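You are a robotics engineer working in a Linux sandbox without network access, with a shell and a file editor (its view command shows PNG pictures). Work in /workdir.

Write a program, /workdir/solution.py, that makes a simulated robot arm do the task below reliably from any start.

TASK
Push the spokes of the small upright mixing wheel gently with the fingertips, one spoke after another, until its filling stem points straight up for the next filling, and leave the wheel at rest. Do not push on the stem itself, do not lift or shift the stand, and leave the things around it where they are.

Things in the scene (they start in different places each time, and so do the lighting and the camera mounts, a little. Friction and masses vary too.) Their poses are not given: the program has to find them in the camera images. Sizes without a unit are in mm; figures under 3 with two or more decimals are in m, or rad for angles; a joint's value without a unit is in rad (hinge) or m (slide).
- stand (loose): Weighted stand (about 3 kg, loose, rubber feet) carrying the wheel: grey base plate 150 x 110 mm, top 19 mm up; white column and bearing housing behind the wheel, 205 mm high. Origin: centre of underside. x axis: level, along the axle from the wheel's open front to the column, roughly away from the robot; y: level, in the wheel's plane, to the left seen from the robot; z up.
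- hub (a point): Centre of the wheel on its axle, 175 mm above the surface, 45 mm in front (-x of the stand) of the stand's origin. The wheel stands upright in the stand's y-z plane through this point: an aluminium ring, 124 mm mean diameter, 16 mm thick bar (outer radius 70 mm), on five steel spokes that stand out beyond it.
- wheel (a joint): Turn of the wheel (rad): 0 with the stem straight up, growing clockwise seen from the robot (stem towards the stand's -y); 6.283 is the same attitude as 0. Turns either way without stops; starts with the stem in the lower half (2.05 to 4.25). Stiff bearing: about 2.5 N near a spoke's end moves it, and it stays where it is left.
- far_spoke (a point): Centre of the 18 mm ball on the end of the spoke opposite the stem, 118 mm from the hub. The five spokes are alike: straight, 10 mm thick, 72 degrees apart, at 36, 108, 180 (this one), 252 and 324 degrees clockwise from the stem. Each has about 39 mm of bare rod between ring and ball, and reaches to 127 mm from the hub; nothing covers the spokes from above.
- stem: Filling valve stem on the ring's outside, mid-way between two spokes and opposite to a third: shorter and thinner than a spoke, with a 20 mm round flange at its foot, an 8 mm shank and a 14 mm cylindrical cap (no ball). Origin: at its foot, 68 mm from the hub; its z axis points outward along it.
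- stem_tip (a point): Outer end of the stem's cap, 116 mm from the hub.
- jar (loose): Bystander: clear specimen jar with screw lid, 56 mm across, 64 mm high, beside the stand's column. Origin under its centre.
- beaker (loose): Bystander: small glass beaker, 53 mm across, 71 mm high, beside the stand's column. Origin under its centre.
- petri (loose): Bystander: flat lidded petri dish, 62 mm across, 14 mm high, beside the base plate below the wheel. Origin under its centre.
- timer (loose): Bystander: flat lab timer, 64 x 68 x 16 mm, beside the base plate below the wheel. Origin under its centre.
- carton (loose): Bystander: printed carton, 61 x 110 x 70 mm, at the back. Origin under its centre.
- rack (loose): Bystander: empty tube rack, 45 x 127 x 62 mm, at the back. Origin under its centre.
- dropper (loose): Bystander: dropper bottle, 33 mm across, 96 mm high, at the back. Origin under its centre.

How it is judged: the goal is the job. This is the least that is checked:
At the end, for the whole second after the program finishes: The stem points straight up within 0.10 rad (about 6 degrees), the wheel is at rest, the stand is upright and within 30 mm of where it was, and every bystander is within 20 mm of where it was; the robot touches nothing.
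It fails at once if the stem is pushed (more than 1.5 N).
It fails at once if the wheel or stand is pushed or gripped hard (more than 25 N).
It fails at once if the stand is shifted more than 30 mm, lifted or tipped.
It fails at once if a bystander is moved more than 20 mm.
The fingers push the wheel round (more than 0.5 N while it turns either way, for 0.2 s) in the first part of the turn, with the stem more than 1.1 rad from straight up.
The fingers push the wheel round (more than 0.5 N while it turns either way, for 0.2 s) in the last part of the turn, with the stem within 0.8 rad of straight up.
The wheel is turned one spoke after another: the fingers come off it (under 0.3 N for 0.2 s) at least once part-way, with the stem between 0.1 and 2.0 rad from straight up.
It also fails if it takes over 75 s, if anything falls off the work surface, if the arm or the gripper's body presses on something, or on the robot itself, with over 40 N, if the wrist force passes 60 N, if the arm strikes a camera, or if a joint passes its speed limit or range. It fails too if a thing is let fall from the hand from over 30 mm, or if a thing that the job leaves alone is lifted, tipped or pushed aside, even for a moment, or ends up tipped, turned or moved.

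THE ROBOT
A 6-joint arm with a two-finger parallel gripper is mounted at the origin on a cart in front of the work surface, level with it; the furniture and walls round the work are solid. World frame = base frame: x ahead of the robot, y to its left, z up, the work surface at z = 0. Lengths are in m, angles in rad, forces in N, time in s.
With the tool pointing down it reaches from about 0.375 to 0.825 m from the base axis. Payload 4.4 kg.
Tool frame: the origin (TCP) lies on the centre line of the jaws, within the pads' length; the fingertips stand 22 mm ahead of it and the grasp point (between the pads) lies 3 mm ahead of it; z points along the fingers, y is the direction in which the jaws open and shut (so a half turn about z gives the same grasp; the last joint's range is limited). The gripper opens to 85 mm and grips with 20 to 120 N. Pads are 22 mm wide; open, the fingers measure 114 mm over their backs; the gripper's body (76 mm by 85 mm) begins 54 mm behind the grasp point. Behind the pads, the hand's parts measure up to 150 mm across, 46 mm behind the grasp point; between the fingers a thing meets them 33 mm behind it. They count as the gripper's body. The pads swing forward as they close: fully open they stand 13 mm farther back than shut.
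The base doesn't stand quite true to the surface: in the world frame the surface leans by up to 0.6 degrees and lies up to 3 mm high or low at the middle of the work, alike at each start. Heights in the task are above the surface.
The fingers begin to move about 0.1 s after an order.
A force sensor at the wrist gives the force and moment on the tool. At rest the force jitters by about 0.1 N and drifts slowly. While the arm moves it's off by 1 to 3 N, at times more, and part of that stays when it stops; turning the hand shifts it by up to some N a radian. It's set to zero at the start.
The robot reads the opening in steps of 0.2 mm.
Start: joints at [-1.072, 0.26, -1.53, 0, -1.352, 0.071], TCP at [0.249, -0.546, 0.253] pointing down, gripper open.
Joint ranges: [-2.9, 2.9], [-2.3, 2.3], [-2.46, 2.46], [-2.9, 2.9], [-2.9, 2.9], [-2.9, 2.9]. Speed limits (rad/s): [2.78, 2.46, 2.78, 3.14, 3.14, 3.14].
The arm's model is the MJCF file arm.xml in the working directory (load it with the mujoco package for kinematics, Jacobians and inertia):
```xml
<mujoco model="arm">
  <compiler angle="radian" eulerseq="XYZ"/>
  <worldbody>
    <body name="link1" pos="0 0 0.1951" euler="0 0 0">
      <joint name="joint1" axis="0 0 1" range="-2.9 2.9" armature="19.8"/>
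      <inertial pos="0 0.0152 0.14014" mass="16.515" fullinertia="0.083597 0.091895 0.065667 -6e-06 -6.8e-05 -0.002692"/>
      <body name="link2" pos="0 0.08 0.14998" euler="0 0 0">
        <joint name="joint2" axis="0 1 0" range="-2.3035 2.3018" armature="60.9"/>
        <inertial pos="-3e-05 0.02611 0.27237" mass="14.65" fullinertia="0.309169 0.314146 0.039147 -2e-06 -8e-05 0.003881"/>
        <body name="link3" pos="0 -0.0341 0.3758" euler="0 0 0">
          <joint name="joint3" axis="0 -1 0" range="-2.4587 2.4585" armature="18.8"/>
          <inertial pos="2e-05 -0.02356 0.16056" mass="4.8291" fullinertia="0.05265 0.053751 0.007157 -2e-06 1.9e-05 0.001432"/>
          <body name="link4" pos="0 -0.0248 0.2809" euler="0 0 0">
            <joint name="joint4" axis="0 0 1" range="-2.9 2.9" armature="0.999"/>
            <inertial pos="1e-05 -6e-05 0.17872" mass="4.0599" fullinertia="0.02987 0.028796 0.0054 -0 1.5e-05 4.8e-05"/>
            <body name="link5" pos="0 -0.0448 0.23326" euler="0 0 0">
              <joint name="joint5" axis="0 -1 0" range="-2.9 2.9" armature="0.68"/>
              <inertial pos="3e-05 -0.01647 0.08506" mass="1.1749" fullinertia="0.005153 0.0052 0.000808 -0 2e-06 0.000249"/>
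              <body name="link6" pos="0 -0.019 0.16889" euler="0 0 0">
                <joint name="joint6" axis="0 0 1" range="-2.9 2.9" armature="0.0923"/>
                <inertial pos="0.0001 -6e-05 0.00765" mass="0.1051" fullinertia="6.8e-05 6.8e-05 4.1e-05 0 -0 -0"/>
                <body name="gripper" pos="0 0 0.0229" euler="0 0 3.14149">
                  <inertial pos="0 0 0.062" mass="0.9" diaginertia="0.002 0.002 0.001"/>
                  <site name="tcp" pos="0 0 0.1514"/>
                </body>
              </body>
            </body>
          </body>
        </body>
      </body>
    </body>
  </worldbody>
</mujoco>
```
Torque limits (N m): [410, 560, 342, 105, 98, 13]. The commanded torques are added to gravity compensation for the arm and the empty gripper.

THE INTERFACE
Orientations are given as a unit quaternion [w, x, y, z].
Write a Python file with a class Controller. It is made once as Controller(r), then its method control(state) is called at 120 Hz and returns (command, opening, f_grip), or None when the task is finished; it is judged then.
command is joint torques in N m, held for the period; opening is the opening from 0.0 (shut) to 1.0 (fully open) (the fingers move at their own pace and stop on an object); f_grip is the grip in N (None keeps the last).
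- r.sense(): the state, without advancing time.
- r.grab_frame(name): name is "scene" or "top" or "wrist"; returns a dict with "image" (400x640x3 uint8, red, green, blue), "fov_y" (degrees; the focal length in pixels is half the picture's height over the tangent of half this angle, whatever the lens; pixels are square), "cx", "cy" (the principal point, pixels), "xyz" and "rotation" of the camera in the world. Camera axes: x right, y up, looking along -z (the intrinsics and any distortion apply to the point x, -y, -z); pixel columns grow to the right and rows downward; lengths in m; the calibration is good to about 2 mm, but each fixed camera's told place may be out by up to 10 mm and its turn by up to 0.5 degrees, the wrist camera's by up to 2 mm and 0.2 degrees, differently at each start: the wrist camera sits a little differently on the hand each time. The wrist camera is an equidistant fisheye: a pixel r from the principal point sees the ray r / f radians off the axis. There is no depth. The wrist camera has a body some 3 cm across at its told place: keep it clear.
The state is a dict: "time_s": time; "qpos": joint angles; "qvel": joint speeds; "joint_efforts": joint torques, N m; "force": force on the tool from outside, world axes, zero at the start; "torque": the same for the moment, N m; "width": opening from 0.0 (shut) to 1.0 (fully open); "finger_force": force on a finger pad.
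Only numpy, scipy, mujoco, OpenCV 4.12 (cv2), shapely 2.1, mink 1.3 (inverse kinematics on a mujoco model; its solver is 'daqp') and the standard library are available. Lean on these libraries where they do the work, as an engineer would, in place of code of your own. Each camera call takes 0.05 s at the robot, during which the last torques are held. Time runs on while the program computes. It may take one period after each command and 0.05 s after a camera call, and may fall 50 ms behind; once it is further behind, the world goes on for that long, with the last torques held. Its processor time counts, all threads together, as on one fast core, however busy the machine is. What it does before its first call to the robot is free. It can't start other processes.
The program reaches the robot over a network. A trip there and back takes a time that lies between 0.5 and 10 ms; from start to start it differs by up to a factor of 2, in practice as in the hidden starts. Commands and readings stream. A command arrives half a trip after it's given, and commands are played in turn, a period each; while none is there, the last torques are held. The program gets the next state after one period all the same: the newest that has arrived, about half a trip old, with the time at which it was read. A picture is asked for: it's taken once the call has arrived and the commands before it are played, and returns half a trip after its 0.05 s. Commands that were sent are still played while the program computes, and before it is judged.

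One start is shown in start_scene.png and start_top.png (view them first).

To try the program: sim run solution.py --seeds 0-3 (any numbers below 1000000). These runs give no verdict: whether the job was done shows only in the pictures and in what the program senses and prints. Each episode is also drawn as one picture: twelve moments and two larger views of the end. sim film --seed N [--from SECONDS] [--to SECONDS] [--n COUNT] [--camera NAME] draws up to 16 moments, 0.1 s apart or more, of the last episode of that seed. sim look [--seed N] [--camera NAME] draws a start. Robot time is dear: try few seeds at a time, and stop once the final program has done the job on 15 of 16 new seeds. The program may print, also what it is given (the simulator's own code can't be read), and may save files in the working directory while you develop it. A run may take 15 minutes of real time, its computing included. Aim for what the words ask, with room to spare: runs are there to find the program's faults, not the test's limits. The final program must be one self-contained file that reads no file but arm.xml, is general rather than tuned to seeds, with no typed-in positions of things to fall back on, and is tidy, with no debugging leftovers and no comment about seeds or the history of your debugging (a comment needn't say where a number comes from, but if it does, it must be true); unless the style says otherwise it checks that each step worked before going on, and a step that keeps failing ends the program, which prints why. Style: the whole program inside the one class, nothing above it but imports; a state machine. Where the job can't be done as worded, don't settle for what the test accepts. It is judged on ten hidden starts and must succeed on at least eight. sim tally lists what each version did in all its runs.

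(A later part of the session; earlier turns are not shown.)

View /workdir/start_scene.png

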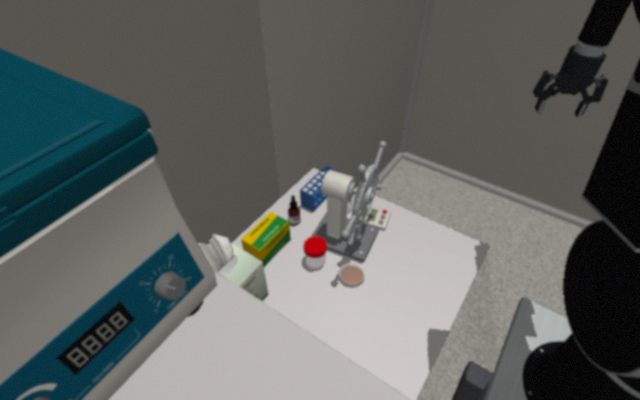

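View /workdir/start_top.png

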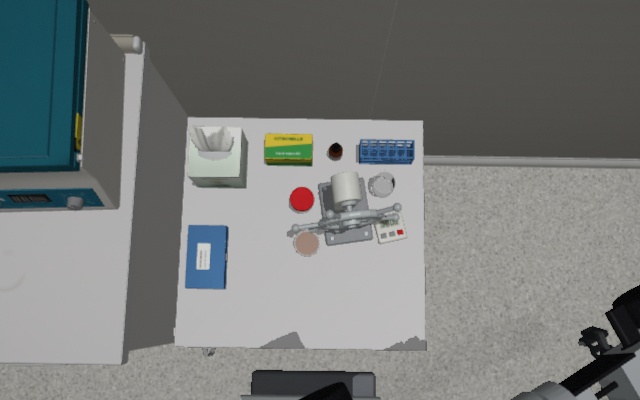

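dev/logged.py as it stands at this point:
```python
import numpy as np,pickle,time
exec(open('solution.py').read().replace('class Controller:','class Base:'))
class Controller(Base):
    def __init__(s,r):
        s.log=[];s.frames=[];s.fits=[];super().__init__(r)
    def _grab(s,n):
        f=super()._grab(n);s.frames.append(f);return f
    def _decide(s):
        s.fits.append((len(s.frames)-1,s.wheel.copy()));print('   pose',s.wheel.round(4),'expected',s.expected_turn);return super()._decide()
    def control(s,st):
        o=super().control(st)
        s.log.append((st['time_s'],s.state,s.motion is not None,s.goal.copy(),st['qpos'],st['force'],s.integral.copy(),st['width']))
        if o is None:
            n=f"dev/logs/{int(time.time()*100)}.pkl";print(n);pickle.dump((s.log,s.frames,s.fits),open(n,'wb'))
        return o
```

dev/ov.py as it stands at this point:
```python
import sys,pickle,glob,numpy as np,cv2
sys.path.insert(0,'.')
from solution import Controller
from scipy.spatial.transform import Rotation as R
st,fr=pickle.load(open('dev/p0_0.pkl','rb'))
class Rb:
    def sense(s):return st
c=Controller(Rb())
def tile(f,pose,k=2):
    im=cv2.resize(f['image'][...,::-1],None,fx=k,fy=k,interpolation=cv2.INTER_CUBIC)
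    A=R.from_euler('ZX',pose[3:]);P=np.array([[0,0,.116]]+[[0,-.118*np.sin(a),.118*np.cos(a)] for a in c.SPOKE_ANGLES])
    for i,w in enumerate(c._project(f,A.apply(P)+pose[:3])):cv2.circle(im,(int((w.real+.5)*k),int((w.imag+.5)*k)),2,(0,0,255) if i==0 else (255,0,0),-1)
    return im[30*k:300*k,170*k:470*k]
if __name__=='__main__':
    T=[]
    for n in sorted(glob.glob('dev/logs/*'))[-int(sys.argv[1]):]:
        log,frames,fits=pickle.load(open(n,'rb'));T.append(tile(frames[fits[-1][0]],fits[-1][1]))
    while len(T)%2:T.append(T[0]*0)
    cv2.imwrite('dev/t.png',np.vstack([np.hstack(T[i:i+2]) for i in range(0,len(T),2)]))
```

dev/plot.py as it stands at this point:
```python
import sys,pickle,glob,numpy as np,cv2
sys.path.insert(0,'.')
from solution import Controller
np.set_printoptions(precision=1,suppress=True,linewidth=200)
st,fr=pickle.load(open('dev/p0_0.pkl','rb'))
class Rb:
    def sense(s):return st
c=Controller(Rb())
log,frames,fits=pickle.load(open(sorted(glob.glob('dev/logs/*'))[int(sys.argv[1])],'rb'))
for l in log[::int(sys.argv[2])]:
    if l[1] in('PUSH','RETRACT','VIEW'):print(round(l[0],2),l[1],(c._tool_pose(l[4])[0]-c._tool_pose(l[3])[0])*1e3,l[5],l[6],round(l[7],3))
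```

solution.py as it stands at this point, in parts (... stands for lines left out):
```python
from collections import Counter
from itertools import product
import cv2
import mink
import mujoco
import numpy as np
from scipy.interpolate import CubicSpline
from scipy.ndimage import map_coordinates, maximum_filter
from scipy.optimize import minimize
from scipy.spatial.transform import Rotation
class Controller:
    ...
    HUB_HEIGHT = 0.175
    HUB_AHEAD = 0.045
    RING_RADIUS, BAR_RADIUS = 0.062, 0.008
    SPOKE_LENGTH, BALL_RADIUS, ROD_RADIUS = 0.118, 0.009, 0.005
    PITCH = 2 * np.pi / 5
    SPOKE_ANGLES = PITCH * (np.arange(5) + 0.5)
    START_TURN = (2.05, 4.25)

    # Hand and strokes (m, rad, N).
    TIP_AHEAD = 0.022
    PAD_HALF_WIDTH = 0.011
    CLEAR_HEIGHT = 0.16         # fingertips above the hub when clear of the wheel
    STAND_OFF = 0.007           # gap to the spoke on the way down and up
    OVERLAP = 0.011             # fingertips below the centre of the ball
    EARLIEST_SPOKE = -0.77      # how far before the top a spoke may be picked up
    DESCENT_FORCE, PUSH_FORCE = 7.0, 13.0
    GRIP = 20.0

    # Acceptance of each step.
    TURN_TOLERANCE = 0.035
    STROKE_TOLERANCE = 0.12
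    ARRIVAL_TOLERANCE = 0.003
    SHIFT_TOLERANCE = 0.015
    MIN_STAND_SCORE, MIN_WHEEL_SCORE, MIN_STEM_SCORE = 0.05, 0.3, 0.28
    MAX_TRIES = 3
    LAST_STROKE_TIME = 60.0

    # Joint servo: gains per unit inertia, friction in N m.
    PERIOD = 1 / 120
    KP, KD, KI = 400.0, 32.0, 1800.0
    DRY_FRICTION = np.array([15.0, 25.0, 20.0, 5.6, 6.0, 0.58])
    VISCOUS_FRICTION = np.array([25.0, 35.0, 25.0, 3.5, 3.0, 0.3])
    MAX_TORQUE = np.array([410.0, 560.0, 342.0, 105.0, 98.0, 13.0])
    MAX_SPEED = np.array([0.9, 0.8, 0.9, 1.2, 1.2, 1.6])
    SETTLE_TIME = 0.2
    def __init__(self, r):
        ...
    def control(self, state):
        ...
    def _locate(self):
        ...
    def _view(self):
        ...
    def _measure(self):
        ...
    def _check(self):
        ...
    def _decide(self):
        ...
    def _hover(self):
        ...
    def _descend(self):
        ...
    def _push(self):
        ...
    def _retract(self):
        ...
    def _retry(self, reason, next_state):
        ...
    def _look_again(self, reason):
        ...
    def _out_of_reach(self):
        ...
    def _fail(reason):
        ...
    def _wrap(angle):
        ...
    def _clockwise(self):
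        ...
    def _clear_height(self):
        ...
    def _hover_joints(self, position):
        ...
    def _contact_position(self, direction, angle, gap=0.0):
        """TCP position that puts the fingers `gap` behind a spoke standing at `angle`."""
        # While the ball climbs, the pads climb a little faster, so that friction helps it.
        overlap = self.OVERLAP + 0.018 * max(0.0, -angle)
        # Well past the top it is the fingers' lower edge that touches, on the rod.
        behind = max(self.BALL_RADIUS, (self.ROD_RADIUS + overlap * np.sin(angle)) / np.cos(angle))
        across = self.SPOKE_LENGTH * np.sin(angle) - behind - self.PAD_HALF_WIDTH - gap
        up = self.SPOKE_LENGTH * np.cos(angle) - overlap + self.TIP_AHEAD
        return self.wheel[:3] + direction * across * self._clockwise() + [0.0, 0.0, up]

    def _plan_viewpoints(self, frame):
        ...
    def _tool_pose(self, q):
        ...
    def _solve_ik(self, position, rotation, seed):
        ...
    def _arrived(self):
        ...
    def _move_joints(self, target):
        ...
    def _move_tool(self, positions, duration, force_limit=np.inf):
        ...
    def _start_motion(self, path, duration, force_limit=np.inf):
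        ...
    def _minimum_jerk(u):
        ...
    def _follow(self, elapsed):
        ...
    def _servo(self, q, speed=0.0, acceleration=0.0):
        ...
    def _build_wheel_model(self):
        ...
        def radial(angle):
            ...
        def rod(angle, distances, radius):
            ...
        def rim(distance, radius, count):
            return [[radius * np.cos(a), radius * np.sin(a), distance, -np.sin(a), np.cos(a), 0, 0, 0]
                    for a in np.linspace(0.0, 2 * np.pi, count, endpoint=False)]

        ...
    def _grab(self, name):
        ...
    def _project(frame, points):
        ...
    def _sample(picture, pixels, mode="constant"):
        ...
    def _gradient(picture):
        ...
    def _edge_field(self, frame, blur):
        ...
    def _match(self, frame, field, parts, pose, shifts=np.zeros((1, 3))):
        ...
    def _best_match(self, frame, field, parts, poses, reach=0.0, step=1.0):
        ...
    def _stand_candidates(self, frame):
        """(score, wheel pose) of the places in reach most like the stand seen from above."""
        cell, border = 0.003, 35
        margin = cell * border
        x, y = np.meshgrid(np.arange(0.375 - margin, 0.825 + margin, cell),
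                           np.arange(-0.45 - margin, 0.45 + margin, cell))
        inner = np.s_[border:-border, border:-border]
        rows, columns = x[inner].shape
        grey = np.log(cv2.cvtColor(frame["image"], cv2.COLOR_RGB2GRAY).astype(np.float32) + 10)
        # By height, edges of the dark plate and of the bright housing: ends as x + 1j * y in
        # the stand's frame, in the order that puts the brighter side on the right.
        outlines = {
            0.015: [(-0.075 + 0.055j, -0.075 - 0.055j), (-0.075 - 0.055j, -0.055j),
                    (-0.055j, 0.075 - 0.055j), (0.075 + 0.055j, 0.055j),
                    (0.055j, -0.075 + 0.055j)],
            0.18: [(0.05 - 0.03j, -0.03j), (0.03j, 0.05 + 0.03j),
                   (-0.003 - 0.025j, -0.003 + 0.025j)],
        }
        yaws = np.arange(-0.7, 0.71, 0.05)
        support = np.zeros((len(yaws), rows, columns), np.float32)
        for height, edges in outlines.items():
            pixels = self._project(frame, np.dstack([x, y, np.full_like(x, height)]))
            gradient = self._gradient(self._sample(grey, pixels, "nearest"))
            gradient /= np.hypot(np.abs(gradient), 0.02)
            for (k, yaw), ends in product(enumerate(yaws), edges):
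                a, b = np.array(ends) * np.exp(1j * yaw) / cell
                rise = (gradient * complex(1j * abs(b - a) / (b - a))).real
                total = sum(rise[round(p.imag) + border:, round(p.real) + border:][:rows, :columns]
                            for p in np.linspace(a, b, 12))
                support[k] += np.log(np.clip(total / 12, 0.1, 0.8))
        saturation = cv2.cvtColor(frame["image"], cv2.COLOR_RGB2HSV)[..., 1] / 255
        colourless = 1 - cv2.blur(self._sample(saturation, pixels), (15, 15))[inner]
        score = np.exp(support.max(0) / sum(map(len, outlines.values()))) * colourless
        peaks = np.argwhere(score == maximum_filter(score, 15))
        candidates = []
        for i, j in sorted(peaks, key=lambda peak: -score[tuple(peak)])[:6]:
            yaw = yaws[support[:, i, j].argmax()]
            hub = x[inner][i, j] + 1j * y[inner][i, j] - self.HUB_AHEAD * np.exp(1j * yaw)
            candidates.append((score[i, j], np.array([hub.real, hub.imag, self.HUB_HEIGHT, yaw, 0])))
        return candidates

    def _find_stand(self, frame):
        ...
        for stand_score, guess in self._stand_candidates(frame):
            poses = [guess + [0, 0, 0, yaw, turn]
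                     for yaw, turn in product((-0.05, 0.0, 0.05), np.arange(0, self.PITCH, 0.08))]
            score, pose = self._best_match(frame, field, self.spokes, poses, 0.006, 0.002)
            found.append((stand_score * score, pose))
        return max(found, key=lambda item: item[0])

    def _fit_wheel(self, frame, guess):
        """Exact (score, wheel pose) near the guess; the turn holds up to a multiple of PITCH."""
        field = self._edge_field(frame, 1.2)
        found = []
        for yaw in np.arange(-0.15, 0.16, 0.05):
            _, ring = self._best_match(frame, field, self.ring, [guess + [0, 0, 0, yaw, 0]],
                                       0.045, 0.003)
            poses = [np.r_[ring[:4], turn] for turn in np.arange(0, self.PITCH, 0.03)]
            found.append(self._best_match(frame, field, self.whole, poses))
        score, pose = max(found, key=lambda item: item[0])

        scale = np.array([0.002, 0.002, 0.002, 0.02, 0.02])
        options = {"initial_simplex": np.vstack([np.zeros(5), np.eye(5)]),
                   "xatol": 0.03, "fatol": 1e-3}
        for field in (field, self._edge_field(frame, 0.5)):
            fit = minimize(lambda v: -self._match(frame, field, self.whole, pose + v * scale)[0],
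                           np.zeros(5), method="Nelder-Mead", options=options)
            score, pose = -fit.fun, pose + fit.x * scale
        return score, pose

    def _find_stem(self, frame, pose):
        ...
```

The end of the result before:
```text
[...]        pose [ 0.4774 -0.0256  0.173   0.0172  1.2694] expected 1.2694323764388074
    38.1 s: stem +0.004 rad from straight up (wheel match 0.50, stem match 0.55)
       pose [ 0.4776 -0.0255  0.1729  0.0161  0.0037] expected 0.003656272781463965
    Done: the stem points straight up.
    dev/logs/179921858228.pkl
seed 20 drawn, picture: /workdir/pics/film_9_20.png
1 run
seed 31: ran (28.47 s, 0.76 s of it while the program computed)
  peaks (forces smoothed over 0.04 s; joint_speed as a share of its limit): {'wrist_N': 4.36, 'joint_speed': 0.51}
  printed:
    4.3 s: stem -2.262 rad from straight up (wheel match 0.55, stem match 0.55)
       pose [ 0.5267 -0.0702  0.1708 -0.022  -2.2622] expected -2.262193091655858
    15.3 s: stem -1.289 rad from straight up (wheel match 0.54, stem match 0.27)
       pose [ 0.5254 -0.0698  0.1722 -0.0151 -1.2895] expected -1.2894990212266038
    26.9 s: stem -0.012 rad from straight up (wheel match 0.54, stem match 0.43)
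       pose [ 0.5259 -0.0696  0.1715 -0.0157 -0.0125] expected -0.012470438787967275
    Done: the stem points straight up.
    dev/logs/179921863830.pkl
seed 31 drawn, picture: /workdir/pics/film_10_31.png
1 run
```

```bash
cd /workdir; python dev/plot.py -2 4 | awk '$2=="RETRACT"' | cut -c1-56 | awk '$1>18.9 && $1<21'
```

```bash
cd /workdir; sim film --seed 20 --from 19 --to 23.5 --n 8 --camera scene; python - <<'E'
import cv2,glob,os
n=max(glob.glob('pics/part_20*'),key=os.path.getmtime);print(n,cv2.imread(n).shape)
E
```

```text
18.93 RETRACT [-0.1 -0.1  0.1] [ 0.3 -0.2 -0.2] [ 0.3 -0
18.96 RETRACT [-0.2 -0.   0.1] [ 0.4  0.1 -0.3] [ 0.3 -0
18.99 RETRACT [-0.3  0.   0. ] [ 0.4 -0.   0. ] [ 0.3 -0
19.02 RETRACT [-0.3  0.1 -0. ] [ 0.5 -0.2 -0.2] [ 0.3 -0
19.06 RETRACT [-0.4  0.1 -0. ] [ 0.1  0.2 -0. ] [ 0.3 -0
19.09 RETRACT [-0.4  0.1 -0. ] [0.1 0.  0.3] [ 0.3 -0.2 
19.12 RETRACT [-0.4  0.1 -0. ] [-0.   0.2 -0.2] [ 0.3 -0
19.16 RETRACT [-0.3  0.  -0. ] [ 0.7 -0.2  0. ] [ 0.3 -0
19.19 RETRACT [-0.2  0.   0. ] [ 0.5 -0.3 -0.1] [ 0.3 -0
19.23 RETRACT [ 0.  -0.   0.1] [ 0.7 -0.1 -0.3] [ 0.2 -0
19.26 RETRACT [ 0.3 -0.   0.1] [ 0.8 -0.2 -0.2] [ 0.2 -0
19.29 RETRACT [ 0.5 -0.1  0.1] [-1.5 -2.5 -0.1] [ 0.2 -0
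19.32 RETRACT [ 0.7 -0.2  0. ] [-1.8 -4.   1.7] [ 0.3 -0
19.36 RETRACT [ 0.9 -0.2 -0.1] [-3.2 -3.7  2.6] [ 0.3 -0
19.39 RETRACT [ 1.1 -0.3 -0.2] [-2.  -5.   3.4] [ 0.3 -0
19.43 RETRACT [ 0.9 -0.3 -0.4] [ 1.  -6.5  5.8] [ 0.3 -0
19.46 RETRACT [ 0.7 -0.3 -0.5] [ 1.5 -5.8  4.8] [ 0.3 -0
19.49 RETRACT [ 0.8 -0.3 -0.6] [ 1.5 -5.   3.4] [ 0.3 -0
19.52 RETRACT [ 0.7 -0.2 -0.5] [ 1.8 -3.9  2.7] [ 0.3 -0
19.56 RETRACT [ 0.7 -0.2 -0.5] [ 2.4 -3.2  1.6] [ 0.3 -0
19.59 RETRACT [ 0.6 -0.1 -0.5] [ 3.  -2.4  0.4] [ 0.3 -0
19.62 RETRACT [ 0.5 -0.1 -0.4] [ 1.5 -2.2 -0.9] [ 0.3 -0
19.66 RETRACT [ 0.3 -0.  -0.4] [ 1.4 -1.8 -1.2] [ 0.3 -0
19.69 RETRACT [ 0.1  0.  -0.4] [ 1.5 -1.6 -1.2] [ 0.3 -0
19.73 RETRACT [-0.   0.  -0.3] [ 1.4 -1.1 -1.3] [ 0.3 -0
19.76 RETRACT [-0.1  0.1 -0.3] [ 0.9 -2.  -1.7] [ 0.3 -0
19.79 RETRACT [-0.2  0.1 -0.2] [ 1.5 -2.  -0.9] [ 0.3 -0
19.82 RETRACT [-0.3  0.1 -0.2] [ 0.3 -1.7 -0. ] [ 0.3 -0
19.86 RETRACT [-0.4  0.1 -0.1] [ 0.7 -1.4 -1. ] [ 0.3 -0
19.89 RETRACT [-0.4  0.1 -0.1] [ 0.3 -1.6 -0.4] [ 0.3 -0
19.93 RETRACT [-0.4  0.1 -0.1] [ 0.6 -0.8 -0.8] [ 0.3 -0
19.96 RETRACT [-0.4  0.1 -0.1] [ 1.2 -1.7 -1.6] [ 0.3 -0
19.99 RETRACT [-0.4  0.  -0.1] [ 0.8 -1.5 -1.4] [ 0.3 -0
20.02 RETRACT [-0.4  0.  -0. ] [ 0.8 -1.3 -0.9] [ 0.3 -0
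20.06 RETRACT [-0.4  0.  -0. ] [-0.4 -1.7 -0.9] [ 0.3 -0
20.09 RETRACT [-0.3  0.  -0. ] [-0.1 -2.2 -1.1] [ 0.3 -0
20.12 RETRACT [-0.3  0.  -0. ] [-0.4 -1.8 -1.7] [ 0.3 -0
20.16 RETRACT [-0.3  0.  -0. ] [-0.4 -1.7 -2.7] [ 0.3 -0
20.19 RETRACT [-0.2  0.  -0. ] [ 0.4 -2.2 -2.2] [ 0.3 -0
20.23 RETRACT [-0.2 -0.  -0. ] [ 0.4 -1.7 -1.4] [ 0.3 -0
20.26 RETRACT [-0.2 -0.  -0. ] [ 0.4 -0.8 -1.1] [ 0.3 -0
20.29 RETRACT [-0.1 -0.  -0. ] [-0.2 -1.2 -1.4] [ 0.3 -0
20.32 RETRACT [-0.1 -0.   0. ] [-0.2 -1.1 -0.8] [ 0.3 -0
20.36 RETRACT [-0.1 -0.   0. ] [ 0.6 -2.3 -0.8] [ 0.3 -0
20.39 RETRACT [-0. -0. -0.] [-0.7 -1.6 -1.7] [ 0.3 -0.1 
20.43 RETRACT [-0. -0. -0.] [-1.1 -1.4 -2.2] [ 0.3 -0.1 
20.46 RETRACT [-0. -0. -0.] [-0.5 -0.6 -1.3] [ 0.3 -0.1 
20.49 RETRACT [-0. -0. -0.] [ 0.7 -1.3 -1.7] [ 0.3 -0.1 
20.52 RETRACT [-0.  -0.  -0.1] [ 0.9 -2.4 -1.3] [ 0.3 -0
20.56 RETRACT [-0.  -0.  -0.1] [-0.3 -1.7 -1.9] [ 0.3 -0
20.59 RETRACT [-0.  -0.  -0.2] [-0.  -1.4 -2.2] [ 0.3 -0
20.62 RETRACT [-0.1 -0.  -0.2] [ 0.2 -2.1 -1.7] [ 0.3 -0
20.66 RETRACT [-0.1 -0.  -0.2] [ 0.6 -2.7 -2.5] [ 0.3 -0
20.69 RETRACT [-0.1 -0.  -0.2] [-0.3 -3.6 -1.9] [ 0.3 -0
20.73 RETRACT [-0.  -0.  -0.1] [-0.3 -2.9 -2.4] [ 0.3 -0
20.76 RETRACT [ 0.2 -0.   0.3] [-0.4 -2.3 -2.2] [ 0.3 -0
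20.79 RETRACT [ 0.4 -0.   0.6] [-0.  -1.4 -1.1] [ 0.3 -0
20.82 RETRACT [ 0.4 -0.   0.8] [-2.1 -1.7 -0.5] [ 0.3 -0
20.86 RETRACT [ 0.4 -0.   0.8] [-2.4 -1.8  0.9] [ 0.3 -0
20.89 RETRACT [ 0.3 -0.   0.9] [-1.2 -3.2  1.5] [ 0.3 -0
20.93 RETRACT [ 0.1 -0.   0.8] [ 0.7 -2.9  1.7] [ 0.3 -0
20.96 RETRACT [-0.2 -0.   0.7] [ 1.  -2.6  1.1] [ 0.3 -0
20.99 RETRACT [-0.5 -0.   0.6] [ 1.4 -2.8  1.2] [ 0.3 -0
```

```text
picture: /workdir/pics/part_1_20.png
Traceback (most recent call last):
  File "<stdin>", line 2, in <module>
ValueError: max() iterable argument is empty
```

```bash
cd /workdir; python - <<'E'
s=open('solution.py').read()
def rep(a,b):
    global s
    assert s.count(a)==1,a
    s=s.replace(a,b)
rep('''        # While the ball climbs, the pads climb a little faster, so that friction helps it.
        overlap = self.OVERLAP + 0.018 * max(0.0, -angle)
''','''        # While the ball climbs the pads climb a little faster, also as they close the gap,
        # so that friction helps the ball along instead of wedging it.
        overlap = self.OVERLAP + 0.015 * max(0.0, -angle) + gap * max(0.0, 0.15 - np.tan(angle))
''')
rep("EARLIEST_SPOKE = -0.77 ","EARLIEST_SPOKE = -0.74 ")
rep('''            return [[radius * np.cos(a), radius * np.sin(a), distance, -np.sin(a), np.cos(a), 0, 0, 0]
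                    for a in np.linspace(0.0, 2 * np.pi, count, endpoint=False)]
''','''            around = np.exp(2j * np.pi * np.arange(count) / count)
            return [[radius * a.real, radius * a.imag, distance, -a.imag, a.real, 0, 0, 0]
                    for a in around]
''')
rep('''            candidates.append((score[i, j], np.array([hub.real, hub.imag, self.HUB_HEIGHT, yaw, 0])))
''','''            pose = np.array([hub.real, hub.imag, self.HUB_HEIGHT, yaw, 0.0])
            candidates.append((score[i, j], pose))
''')
open('solution.py','w').write(s)
E
sim run dev/logged.py --seeds 20;  sim run dev/logged.py --seeds 23
```

```text
seed 20: ran (39.44 s, 0.89 s of it while the program computed)
  peaks (forces smoothed over 0.04 s; joint_speed as a share of its limit): {'wrist_N': 2.96, 'joint_speed': 0.51}
  printed:
    4.3 s: stem +3.078 rad from straight up (wheel match 0.55, stem match 0.31)
       pose [ 0.4795 -0.0254  0.1708  0.008   3.0783] expected 3.0783206081156296
    14.5 s: stem +2.526 rad from straight up (wheel match 0.49, stem match 0.31)
       pose [ 0.4777 -0.0257  0.1727  0.0132  2.5258] expected 2.525759401763363
    26.3 s: stem +1.270 rad from straight up (wheel match 0.51, stem match 0.59)
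       pose [ 0.4771 -0.0257  0.1735  0.0137  1.2702] expected 1.2702404005115646
    38.0 s: stem +0.006 rad from straight up (wheel match 0.50, stem match 0.56)
       pose [ 0.4777 -0.0255  0.1727  0.0169  0.0055] expected 0.005532673899711682
    Done: the stem points straight up.
    dev/logs/179921874710.pkl
seed 20 drawn, picture: /workdir/pics/film_11_20.png
1 run
seed 23: ran (29.16 s, 0.88 s of it while the program computed)
  peaks (forces smoothed over 0.04 s; joint_speed as a share of its limit): {'wrist_N': 2.9, 'joint_speed': 0.41}
  printed:
    4.9 s: stem +2.097 rad from straight up (wheel match 0.53, stem match 0.56)
       pose [ 0.5123  0.0073  0.1734 -0.2308  2.0974] expected 2.09739660652344
    15.8 s: stem +1.274 rad from straight up (wheel match 0.55, stem match 0.41)
       pose [ 0.5123  0.0076  0.1737 -0.2368  1.2744] expected 1.2743999019222958
    27.6 s: stem +0.006 rad from straight up (wheel match 0.52, stem match 0.59)
       pose [ 0.512   0.0076  0.1739 -0.2356  0.0059] expected 0.005902906083602666
    Done: the stem points straight up.
    dev/logs/179921880129.pkl
seed 23 drawn, picture: /workdir/pics/film_12_23.png
1 run
```

```bash
cd /workdir; sed -i 's/LAST_STROKE_TIME = 60.0/LAST_STROKE_TIME = 58.0/' solution.py; sed -n 1,300p solution.py; awk 'length>100' solution.py
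```

```text
from collections import Counter
from itertools import product

import cv2
import mink
import mujoco
import numpy as np
from scipy.interpolate import CubicSpline
from scipy.ndimage import map_coordinates, maximum_filter
from scipy.optimize import minimize
from scipy.spatial.transform import Rotation


class Controller:
    """Turns the mixing wheel, spoke by spoke, until its stem points straight up.

    LOCATE, then VIEW -> MEASURE -> CHECK -> DECIDE -> HOVER -> DESCEND -> PUSH -> RETRACT, over
    and over, until DECIDE finds the stem upright (DONE) or a step keeps failing (FAILED).

    Each state checks the step before it, may start one motion, and names the state that
    follows once that motion is over. The shut fingers point down, with their narrow side in
    the wheel's plane, and carry the ball of one spoke over the top of the wheel.

    A wheel pose is [hub x, hub y, hub z, stand yaw, wheel turn]. Points and directions in a
    picture are complex numbers, column + 1j * row.
    """

    # Wheel and stand (m, rad).
    HUB_HEIGHT = 0.175
    HUB_AHEAD = 0.045
    RING_RADIUS, BAR_RADIUS = 0.062, 0.008
    SPOKE_LENGTH, BALL_RADIUS, ROD_RADIUS = 0.118, 0.009, 0.005
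    PITCH = 2 * np.pi / 5
    SPOKE_ANGLES = PITCH * (np.arange(5) + 0.5)
    START_TURN = (2.05, 4.25)

    # Hand and strokes (m, rad, N).
    TIP_AHEAD = 0.022
    PAD_HALF_WIDTH = 0.011
    CLEAR_HEIGHT = 0.16         # fingertips above the hub when clear of the wheel
    STAND_OFF = 0.007           # gap to the spoke on the way down and up
    OVERLAP = 0.011             # fingertips below the centre of the ball
    EARLIEST_SPOKE = -0.74      # how far before the top a spoke may be picked up
    DESCENT_FORCE, PUSH_FORCE = 7.0, 13.0
    GRIP = 20.0

    # Acceptance of each step.
    TURN_TOLERANCE = 0.035
    STROKE_TOLERANCE = 0.12
    ARRIVAL_TOLERANCE = 0.003
    SHIFT_TOLERANCE = 0.015
    MIN_STAND_SCORE, MIN_WHEEL_SCORE, MIN_STEM_SCORE = 0.05, 0.3, 0.28
    MAX_TRIES = 3
    LAST_STROKE_TIME = 58.0

    # Joint servo: gains per unit inertia, friction in N m.
    PERIOD = 1 / 120
    KP, KD, KI = 400.0, 32.0, 1800.0
    DRY_FRICTION = np.array([15.0, 25.0, 20.0, 5.6, 6.0, 0.58])
    VISCOUS_FRICTION = np.array([25.0, 35.0, 25.0, 3.5, 3.0, 0.3])
    MAX_TORQUE = np.array([410.0, 560.0, 342.0, 105.0, 98.0, 13.0])
    MAX_SPEED = np.array([0.9, 0.8, 0.9, 1.2, 1.2, 1.6])
    SETTLE_TIME = 0.2

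    def __init__(self, r):
        cv2.setNumThreads(1)
        self.robot = r
        self.model = mujoco.MjModel.from_xml_path("arm.xml")
        self.data = mujoco.MjData(self.model)
        self.ik_config = mink.Configuration(self.model)
        self.ik_task = mink.FrameTask("tcp", "site", 1.0, 0.3, lm_damping=1e-3)
        self.ik_limits = [mink.ConfigurationLimit(self.model)]
        self._build_wheel_model()

        self.handlers = {
            "LOCATE": self._locate, "VIEW": self._view, "MEASURE": self._measure,
            "CHECK": self._check, "DECIDE": self._decide, "HOVER": self._hover,
            "DESCEND": self._descend, "PUSH": self._push, "RETRACT": self._retract,
        }
        self.state = "LOCATE"
        self.failures = Counter()
        self.opening = 1.0
        self.motion = None
        self.blocked = False        # the last motion was stopped by its force limit
        self.viewpoints = []        # joint angles for looking at the wheel, best first
        self.wheel = None           # latest wheel pose
        self.first_hub = None
        self.stem_score = 0.0
        self.stroke = None          # (direction, first angle, last angle) of the pushed spoke
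        self.pushed = False         # a stroke awaits its check
        self.expected_turn = None
        self.shortfall = 0.0        # how far strokes over the top have been seen to fall short

        self.reading = r.sense()
        self.force = np.array(self.reading["force"], float)
        self.goal = np.array(self.reading["qpos"], float)
        self.integral = np.zeros(6)

    def control(self, state):
        elapsed = np.clip(state["time_s"] - self.reading["time_s"], 0.0, 3 * self.PERIOD)
        self.reading = state
        self.force += 0.25 * (state["force"] - self.force)
        if self.motion is not None:
            torque = self._follow(elapsed)
        else:
            self.state = self.handlers[self.state]()
            if self.state in ("DONE", "FAILED"):
                return None
            torque = self._servo(self.goal)
        return torque, self.opening, self.GRIP

    # ------------------------------------------------------------------ states

    def _locate(self):
        """Find the stand roughly in the top camera and choose where to look at it from."""
        score, self.wheel = self._find_stand(self._grab("top"))
        if score < self.MIN_STAND_SCORE:
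            return self._retry("the stand is not seen in the top camera", "LOCATE")
        self.viewpoints = self._plan_viewpoints(self._grab("wrist"))
        if not self.viewpoints:
            return self._fail("no view of the wheel is within reach")
        position = self._tool_pose(self.goal)[0]
        position[2] = self._clear_height() + 0.03
        return "VIEW" if self._move_tool([position], 0.8) else self._out_of_reach()

    def _view(self):
        """Go to the viewpoint, with the fingers open so that they do not hide the wheel."""
        if self._tool_pose(self.reading["qpos"])[0][2] < self._clear_height() - 0.02:
            return self._retry("the hand does not rise clear of the wheel", "RETRACT")
        self.opening = 1.0
        self._move_joints(self.viewpoints[0])
        return "MEASURE"

    def _measure(self):
        """Fit the wheel in the wrist camera and tell which gap holds the stem."""
        if not self._arrived():
            return self._retry("the arm does not reach the viewpoint", "VIEW")
        frame = self._grab("wrist")
        score, pose = self._fit_wheel(frame, self.wheel)
        if score < self.MIN_WHEEL_SCORE or abs(pose[2] - self.HUB_HEIGHT) > 0.012:
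            return self._look_again("the wheel is not recognised in the wrist camera")
        self.stem_score, pose[4] = self._find_stem(frame, pose)
        self.wheel = pose
        if self.first_hub is None:
            self.first_hub = pose[:3].copy()
        print(f"{self.reading['time_s']:.1f} s: stem {pose[4]:+.3f} rad from straight up "
              f"(wheel match {score:.2f}, stem match {self.stem_score:.2f})")
        return "CHECK"

    def _check(self):
        """Confirm that the stand has stayed put and the wheel has turned as it was pushed."""
        pushed, self.pushed = self.pushed, False
        expected, self.expected_turn = self.expected_turn, self.wheel[4]
        if np.linalg.norm(self.wheel[:3] - self.first_hub) > self.SHIFT_TOLERANCE:
            return self._fail("the stand has shifted")
        if pushed:
            direction, _, last = self.stroke
            missing = direction * self._wrap(expected - self.wheel[4])
            if abs(missing) > self.STROKE_TOLERANCE:
                return self._retry("the wheel does not turn as it is pushed", "DECIDE")
            if last > 0:
                self.shortfall = np.clip(self.shortfall + missing, -0.05, 0.06)
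        return "DECIDE"

    def _decide(self):
        """Finish if the stem is seen upright, else plan a stroke the shorter way round."""
        turn = self.wheel[4]
        if abs(turn) <= self.TURN_TOLERANCE:
            if self.stem_score < self.MIN_STEM_SCORE:
                return self._look_again("the stem is not seen on top of the wheel")
            print("Done: the stem points straight up.")
            return "DONE"
        if self.reading["time_s"] > self.LAST_STROKE_TIME:
            return self._fail(f"no time is left, with the stem at {turn:+.3f} rad")
        # Spoke angles count from the top, positive the way the wheel is to go. No stroke goes
        # beyond half a pitch, which is where a spoke stands when the stem is upright.
        direction = -np.sign(turn)
        first = self.EARLIEST_SPOKE + (
            direction * turn + self.PITCH / 2 - self.EARLIEST_SPOKE) % self.PITCH
        self.stroke = (direction, first, min(first + abs(turn), self.PITCH / 2))
        return "HOVER"

    def _hover(self):
        """Shut the fingers and bring them above the gap behind the spoke."""
        direction, first, _ = self.stroke
        self.opening = 0.0
        position = self._contact_position(direction, first, self.STAND_OFF)
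        position[2] = self._clear_height()
        q = self._hover_joints(position)
        if q is None:
            return self._out_of_reach()
        self._move_joints(q)
        return "DESCEND"

    def _descend(self):
        """Lower the fingertips behind the spoke without touching it."""
        if self.reading["width"] > 0.03:
            return self._retry("the fingers do not shut", "HOVER")
        if not self._arrived():
            return self._retry("the hand does not arrive above the spoke", "HOVER")
        direction, first, _ = self.stroke
        position = self._contact_position(direction, first, self.STAND_OFF)
        if not self._move_tool([position], 1.3, self.DESCENT_FORCE):
            return self._out_of_reach()
        return "PUSH"

    def _push(self):
        """Close the gap and carry the spoke along its arc."""
        if self.blocked or not self._arrived():
            return self._retry("the fingers do not get down beside the spoke", "RETRACT")
        direction, first, last = self.stroke
        end = last + self.shortfall if last > 0 else last
        angles = np.linspace(first, end, 2 + int((end - first) / 0.06))
        positions = [self._contact_position(direction, angle) for angle in angles]
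        duration = 1.5 + 2.1 * (last - first)
        if not self._move_tool(positions, duration, self.PUSH_FORCE):
            return self._out_of_reach()
        self.pushed = True
        self.expected_turn = self.wheel[4] + direction * (last - first)
        return "RETRACT"

    def _retract(self):
        """Back off from the spoke and rise clear of the wheel."""
        if self.blocked:
            print("The fingers met too much force and were stopped.")
        backed = self._tool_pose(self.goal)[0]
        if self.pushed:
            backed -= self.stroke[0] * self.STAND_OFF * self._clockwise()
        above = np.array([*backed[:2], self._clear_height()])
        if not self._move_tool([backed, above], 1.3):
            return self._out_of_reach()
        return "VIEW"

    def _retry(self, reason, next_state):
        self.failures[reason] += 1
        if self.failures[reason] >= self.MAX_TRIES:
            return self._fail(reason)
        print(f"Trying again: {reason}.")
        return next_state

    def _look_again(self, reason):
        self.viewpoints.append(self.viewpoints.pop(0))
        return self._retry(reason, "VIEW")

    def _out_of_reach(self):
        return self._fail(f"the motion of {self.state} is out of reach")

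    @staticmethod
    def _fail(reason):
        print(f"Stopped: {reason}.")
        return "FAILED"

    # ---------------------------------------------------------------- geometry

    @staticmethod
    def _wrap(angle):
        return (angle + np.pi) % (2 * np.pi) - np.pi

    def _clockwise(self):
        """Level direction in which the top of the wheel moves as its turn grows."""
        return np.array([np.sin(self.wheel[3]), -np.cos(self.wheel[3]), 0.0])

    def _clear_height(self):
        return self.wheel[2] + self.CLEAR_HEIGHT + self.TIP_AHEAD

    def _hover_joints(self, position):
        """Joint angles with the tool down and the jaws along the axle, the nearer way round."""
        down = np.array([0.0, 0.0, -1.0])
        options = []
        for side in (-1.0, 1.0):
            across = side * self._clockwise()
            rotation = Rotation.from_matrix(np.column_stack([across, np.cross(down, across), down]))
            seed = np.array([np.arctan2(position[1], position[0]), 0, -1.6, 0, -1.5, side * 1.6])
            q = self._solve_ik(position, rotation, seed)
            if q is not None:
                options.append(q)
        return min(options, key=lambda q: np.linalg.norm(q - self.goal), default=None)

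    def _contact_position(self, direction, angle, gap=0.0):
        """TCP position that puts the fingers `gap` behind a spoke standing at `angle`."""
        # While the ball climbs the pads climb a little faster, also as they close the gap,
        # so that friction helps the ball along instead of wedging it.
        overlap = self.OVERLAP + 0.015 * max(0.0, -angle) + gap * max(0.0, 0.15 - np.tan(angle))
        # Well past the top it is the fingers' lower edge that touches, on the rod.
        behind = max(self.BALL_RADIUS, (self.ROD_RADIUS + overlap * np.sin(angle)) / np.cos(angle))
        across = self.SPOKE_LENGTH * np.sin(angle) - behind - self.PAD_HALF_WIDTH - gap
        up = self.SPOKE_LENGTH * np.cos(angle) - overlap + self.TIP_AHEAD
        return self.wheel[:3] + direction * across * self._clockwise() + [0.0, 0.0, up]

    def _plan_viewpoints(self, frame):
        """Reachable joint angles that aim the wrist camera at the hub, most face-on first."""
        tool_position, tool_rotation = self._tool_pose(self.reading["qpos"])
        mount_offset = tool_rotation.inv().apply(frame["xyz"] - tool_position)
        mount_rotation = tool_rotation.inv() * frame["rotation"]
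        hub, yaw = self.wheel[:3], self.wheel[3]
        bearing = np.arctan2(hub[1], hub[0])
        views = []
        for swing in (-0.6, -0.35, 0.35, 0.6):
            azimuth = bearing + swing
            seed = np.array([bearing, -0.5, -2.1, 0.0, -1.0, np.copysign(2.2, swing)])
```

```bash
cd /workdir; for s in $(seq 42 73); do f=$(sim look --seed $s --camera top | awk '{print $2}'); cp $f dev/top_$s.png; done
cat > dev/c3.py <<'E'
import sys;sys.path.insert(0,'dev')
from ov import *
from itertools import product
c.robot.grab_frame=lambda n:fr[n];T=[];M=[]
for s in range(10,74):
    f=c._grab('top');f['image']=cv2.imread(f'dev/top_{s}.png')[...,::-1].copy();F=c._edge_field(f,.7);found=[]
    for a,g in c._stand_candidates(f):
        b,p=c._best_match(f,F,c.spokes,[g+[0,0,0,y,t] for y,t in product((-.05,0,.05),np.arange(0,c.PITCH,.08))],.006,.002);found.append((a*b,p))
    found.sort(key=lambda x:-x[0]);sc,p=found[0];far=max([x[0] for x in found if abs(x[1]-p)[:2].max()>.04],default=0);M.append((s,round(sc,2),round(far,2)))
    im=f['image'][...,::-1].copy();A=R.from_euler('ZX',p[3:])
    for w in c._project(f,A.apply([[0,0,0]]+[[0,-.118*np.sin(a),.118*np.cos(a)] for a in c.SPOKE_ANGLES])+p[:3]):cv2.circle(im,(round(w.real),round(w.imag)),2,(0,0,255),-1)
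    T.append(im[140:290,240:430])
print(sorted([(int(s),float(a),float(b)) for s,a,b in M],key=lambda m:m[1]/max(m[2],1e-3))[:10],min(m[1] for m in M))
cv2.imwrite('dev/t.png',np.vstack([np.hstack(T[i:i+8]) for i in range(0,64,8)]))
E
python dev/c3.py
```

View /workdir/dev/t.png

```text
[(42, 0.12, 0.11), (30, 0.19, 0.15), (63, 0.13, 0.1), (28, 0.18, 0.13), (41, 0.14, 0.1), (44, 0.17, 0.12), (21, 0.15, 0.1), (73, 0.18, 0.12), (45, 0.19, 0.12), (13, 0.13, 0.08)] 0.11
```

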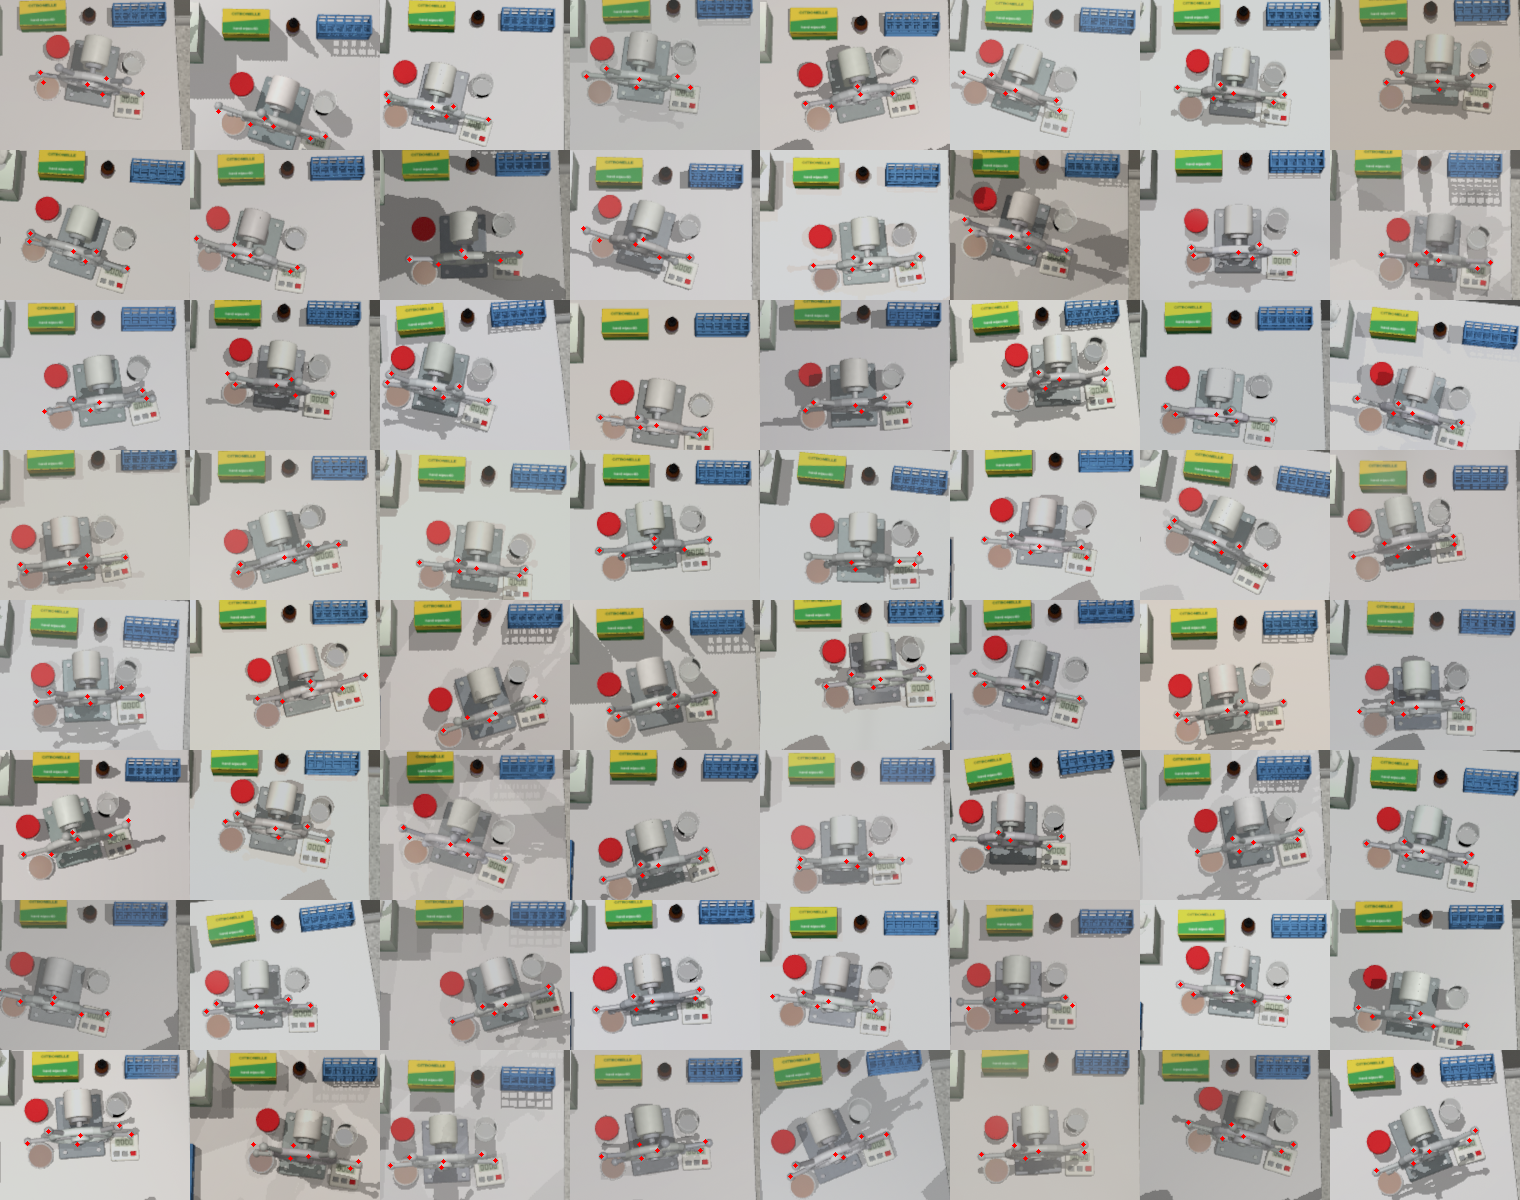

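```bash
cd /workdir; python - <<'E'
s=open('solution.py').read()
def rep(a,b):
    global s
    assert s.count(a)==1,a
    s=s.replace(a,b)
rep('''        score, pose = self._fit_wheel(frame, self.wheel)
''','''        reach = self.FIRST_SEARCH if self.first_hub is None else self.LATER_SEARCH
        score, pose = self._fit_wheel(frame, self.wheel, reach)
''')
rep("def _fit_wheel(self, frame, guess):","def _fit_wheel(self, frame, guess, reach):")
rep("0.045, 0.003)","reach, 0.003)")
rep('''    # Acceptance of each step.
''','''    # How far round its last known place the wrist camera looks for the hub (m).
    FIRST_SEARCH, LATER_SEARCH = 0.075, 0.024

    # Acceptance of each step.
''')
open('solution.py','w').write(s)
E
python - <<'E'
import sys,time;sys.path.insert(0,'dev')
from ov import *
np.set_printoptions(precision=1,suppress=True)
rng=np.random.default_rng(0)
for n in sorted(glob.glob('dev/logs/*'))[:5]:
    log,frames,fits=pickle.load(open(n,'rb'))
    for i,p in fits:
        o=[]
        for k in range(3):
            g=p+np.r_[rng.uniform(-.06,.06,2),0,rng.uniform(-.17,.17),0];g[2]=.175;t=time.time()
            s,q=c._fit_wheel(frames[i],g,.075);d=q-p;d[4]=(d[4]+.628)%c.PITCH-.628;o.append(f"{s:.2f} {d*1e3}")
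        print(*o,round(time.time()-t,2),'| absent: %.2f'%c._fit_wheel(frames[i],p+[0,.15,0,0,0],.075)[0])
E
```

```text
0.58 [-0.1  0.   0.2  0.1  0.5] 0.58 [-0.   0.   0.1  0.2  0.4] 0.58 [-0.   0.   0.1 -0.2 -0.3] 0.48 | absent: 0.16
0.64 [-0.2  0.   0.2 -0.7 -0.5] 0.64 [-0.1  0.   0.1  0.2 -0. ] 0.64 [ 0.  -0.  -0.   0.2  0.1] 0.48 | absent: 0.16
0.55 [-0.   0.  -0.  -0.3  0.3] 0.55 [-0.  -0.  -0.  -0.5  0.2] 0.55 [-0.  -0.  -0.   0.   0.2] 0.5 | absent: 0.19
0.49 [-0.1 -0.   0.2 -0.3 -0.3] 0.49 [-0.1 -0.   0.2 -0.  -0.4] 0.49 [-0.1 -0.   0.1 -0.2 -0.3] 0.47 | absent: 0.17
0.52 [ 0.1  0.  -0.2 -0.7  0.6] 0.52 [ 0.  -0.  -0.  -0.5  0.3] 0.52 [ 0.1  0.  -0.2 -0.7  0.6] 0.47 | absent: 0.14
0.53 [ 0.1  0.  -0.1  0.9  0.2] 0.53 [ 0.1  0.  -0.1  0.6  0.2] 0.53 [ 0.   0.  -0.   1.   0.7] 0.47 | absent: 0.18
0.53 [ 0.1 -0.  -0.1 -0.5 -0.3] 0.53 [ 0.  -0.  -0.  -0.6 -0.5] 0.53 [-0.   0.   0.  -0.6 -0.4] 0.47 | absent: 0.16
0.55 [-0.  -0.   0.   0.1 -0.1] 0.55 [ 0.  -0.  -0.   0.5  0.1] 0.55 [-0. -0.  0. -0.  0.] 0.47 | absent: 0.17
0.54 [ 0.  -0.1 -0.1  0.  -0.1] 0.54 [-0.  -0.   0.  -0.5 -0.9] 0.54 [ 0.  -0.1 -0.  -0.5 -0.5] 0.47 | absent: 0.15
0.55 [-0.   0.   0.  -0.1  0.1] 0.55 [ 0.1  0.1 -0.1  0.4  0.3] 0.55 [-0.2 -0.   0.2 -0.  -0.2] 0.49 | absent: 0.18
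0.54 [ 0.2 -0.1 -0.2 -0.1 -0.6] 0.54 [-0.  -0.   0.   0.6  0.2] 0.54 [-0.  -0.   0.   0.1 -0.1] 0.49 | absent: 0.16
0.55 [-0.1 -0.   0.1 -1.2 -0. ] 0.55 [-0.  -0.   0.1 -0.6  0.2] 0.55 [-0.1 -0.   0.2 -0.9 -0.1] 0.46 | absent: 0.15
0.55 [ 0.1  0.  -0.1 -0.  -0.2] 0.55 [ 0.   0.  -0.   0.1 -0.1] 0.55 [-0.  -0.   0.  -0.  -0.1] 0.49 | absent: 0.14
0.61 [ 0.1  0.  -0.1  0.1  0.1] 0.61 [ 0.  -0.  -0.  -0.8 -0.1] 0.61 [-0.  -0.   0.  -0.6  0. ] 0.5 | absent: 0.15
0.63 [ 0.2  0.  -0.2  0.4  0.2] 0.63 [-0.  -0.   0.  -0.  -0.1] 0.63 [ 0.   0.  -0.   0.3  0.1] 0.48 | absent: 0.15
0.63 [-0.  -0.   0.   0.6  0.6] 0.63 [ 0.  -0.   0.   0.4  0.4] 0.63 [ 0.  -0.  -0.   0.7  0.5] 0.47 | absent: 0.15
0.63 [ 0.1 -0.  -0.2  0.5  0.4] 0.63 [ 0.1  0.  -0.1  0.3  0.2] 0.63 [ 0.1 -0.  -0.1  0.6  0.3] 0.47 | absent: 0.15
0.62 [ 0.  -0.  -0.   0.7 -0. ] 0.62 [ 0.  -0.   0.   0.3 -0.2] 0.62 [ 0.   0.  -0.   0.1  0.3] 0.47 | absent: 0.16
```

```bash
cd /workdir; sim run solution.py --seeds 100-103
```

```text
seed 100: ran (28.5 s, 0.97 s of it while the program computed)
  peaks (forces smoothed over 0.04 s; joint_speed as a share of its limit): {'wrist_N': 2.89, 'joint_speed': 0.32}
  printed:
    5.4 s: stem -2.031 rad from straight up (wheel match 0.56, stem match 0.53)
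    15.7 s: stem -1.291 rad from straight up (wheel match 0.59, stem match 0.63)
    27.0 s: stem -0.001 rad from straight up (wheel match 0.59, stem match 0.50)
    Done: the stem points straight up.
seed 101: ran (39.75 s, 1.22 s of it while the program computed)
  peaks (forces smoothed over 0.04 s; joint_speed as a share of its limit): {'wrist_N': 2.84, 'joint_speed': 0.51}
  printed:
    4.4 s: stem -3.116 rad from straight up (wheel match 0.58, stem match 0.47)
    14.9 s: stem -2.557 rad from straight up (wheel match 0.59, stem match 0.58)
    26.7 s: stem -1.253 rad from straight up (wheel match 0.57, stem match 0.01)
    38.3 s: stem -0.004 rad from straight up (wheel match 0.59, stem match 0.47)
    Done: the stem points straight up.
seed 102: ran (29.15 s, 0.97 s of it while the program computed)
  peaks (forces smoothed over 0.04 s; joint_speed as a share of its limit): {'wrist_N': 3.09, 'joint_speed': 0.41}
  printed:
    5.1 s: stem -2.205 rad from straight up (wheel match 0.56, stem match 0.28)
    16.1 s: stem -1.265 rad from straight up (wheel match 0.60, stem match 0.25)
    27.7 s: stem -0.008 rad from straight up (wheel match 0.60, stem match 0.48)
    Done: the stem points straight up.
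seed 103: ran (30.14 s, 1.04 s of it while the program computed)
  peaks (forces smoothed over 0.04 s; joint_speed as a share of its limit): {'wrist_N': 3.31, 'joint_speed': 0.5}
  printed:
    4.5 s: stem +2.489 rad from straight up (wheel match 0.58, stem match 0.63)
    16.6 s: stem +1.276 rad from straight up (wheel match 0.58, stem match 0.22)
    28.7 s: stem +0.001 rad from straight up (wheel match 0.60, stem match 0.57)
    Done: the stem points straight up.
seed 100 drawn, picture: /workdir/pics/film_16_100.png
seed 101 drawn, picture: /workdir/pics/film_16_101.png
seed 102 drawn, picture: /workdir/pics/film_16_102.png
seed 103 drawn, picture: /workdir/pics/film_16_103.png
4 run
```

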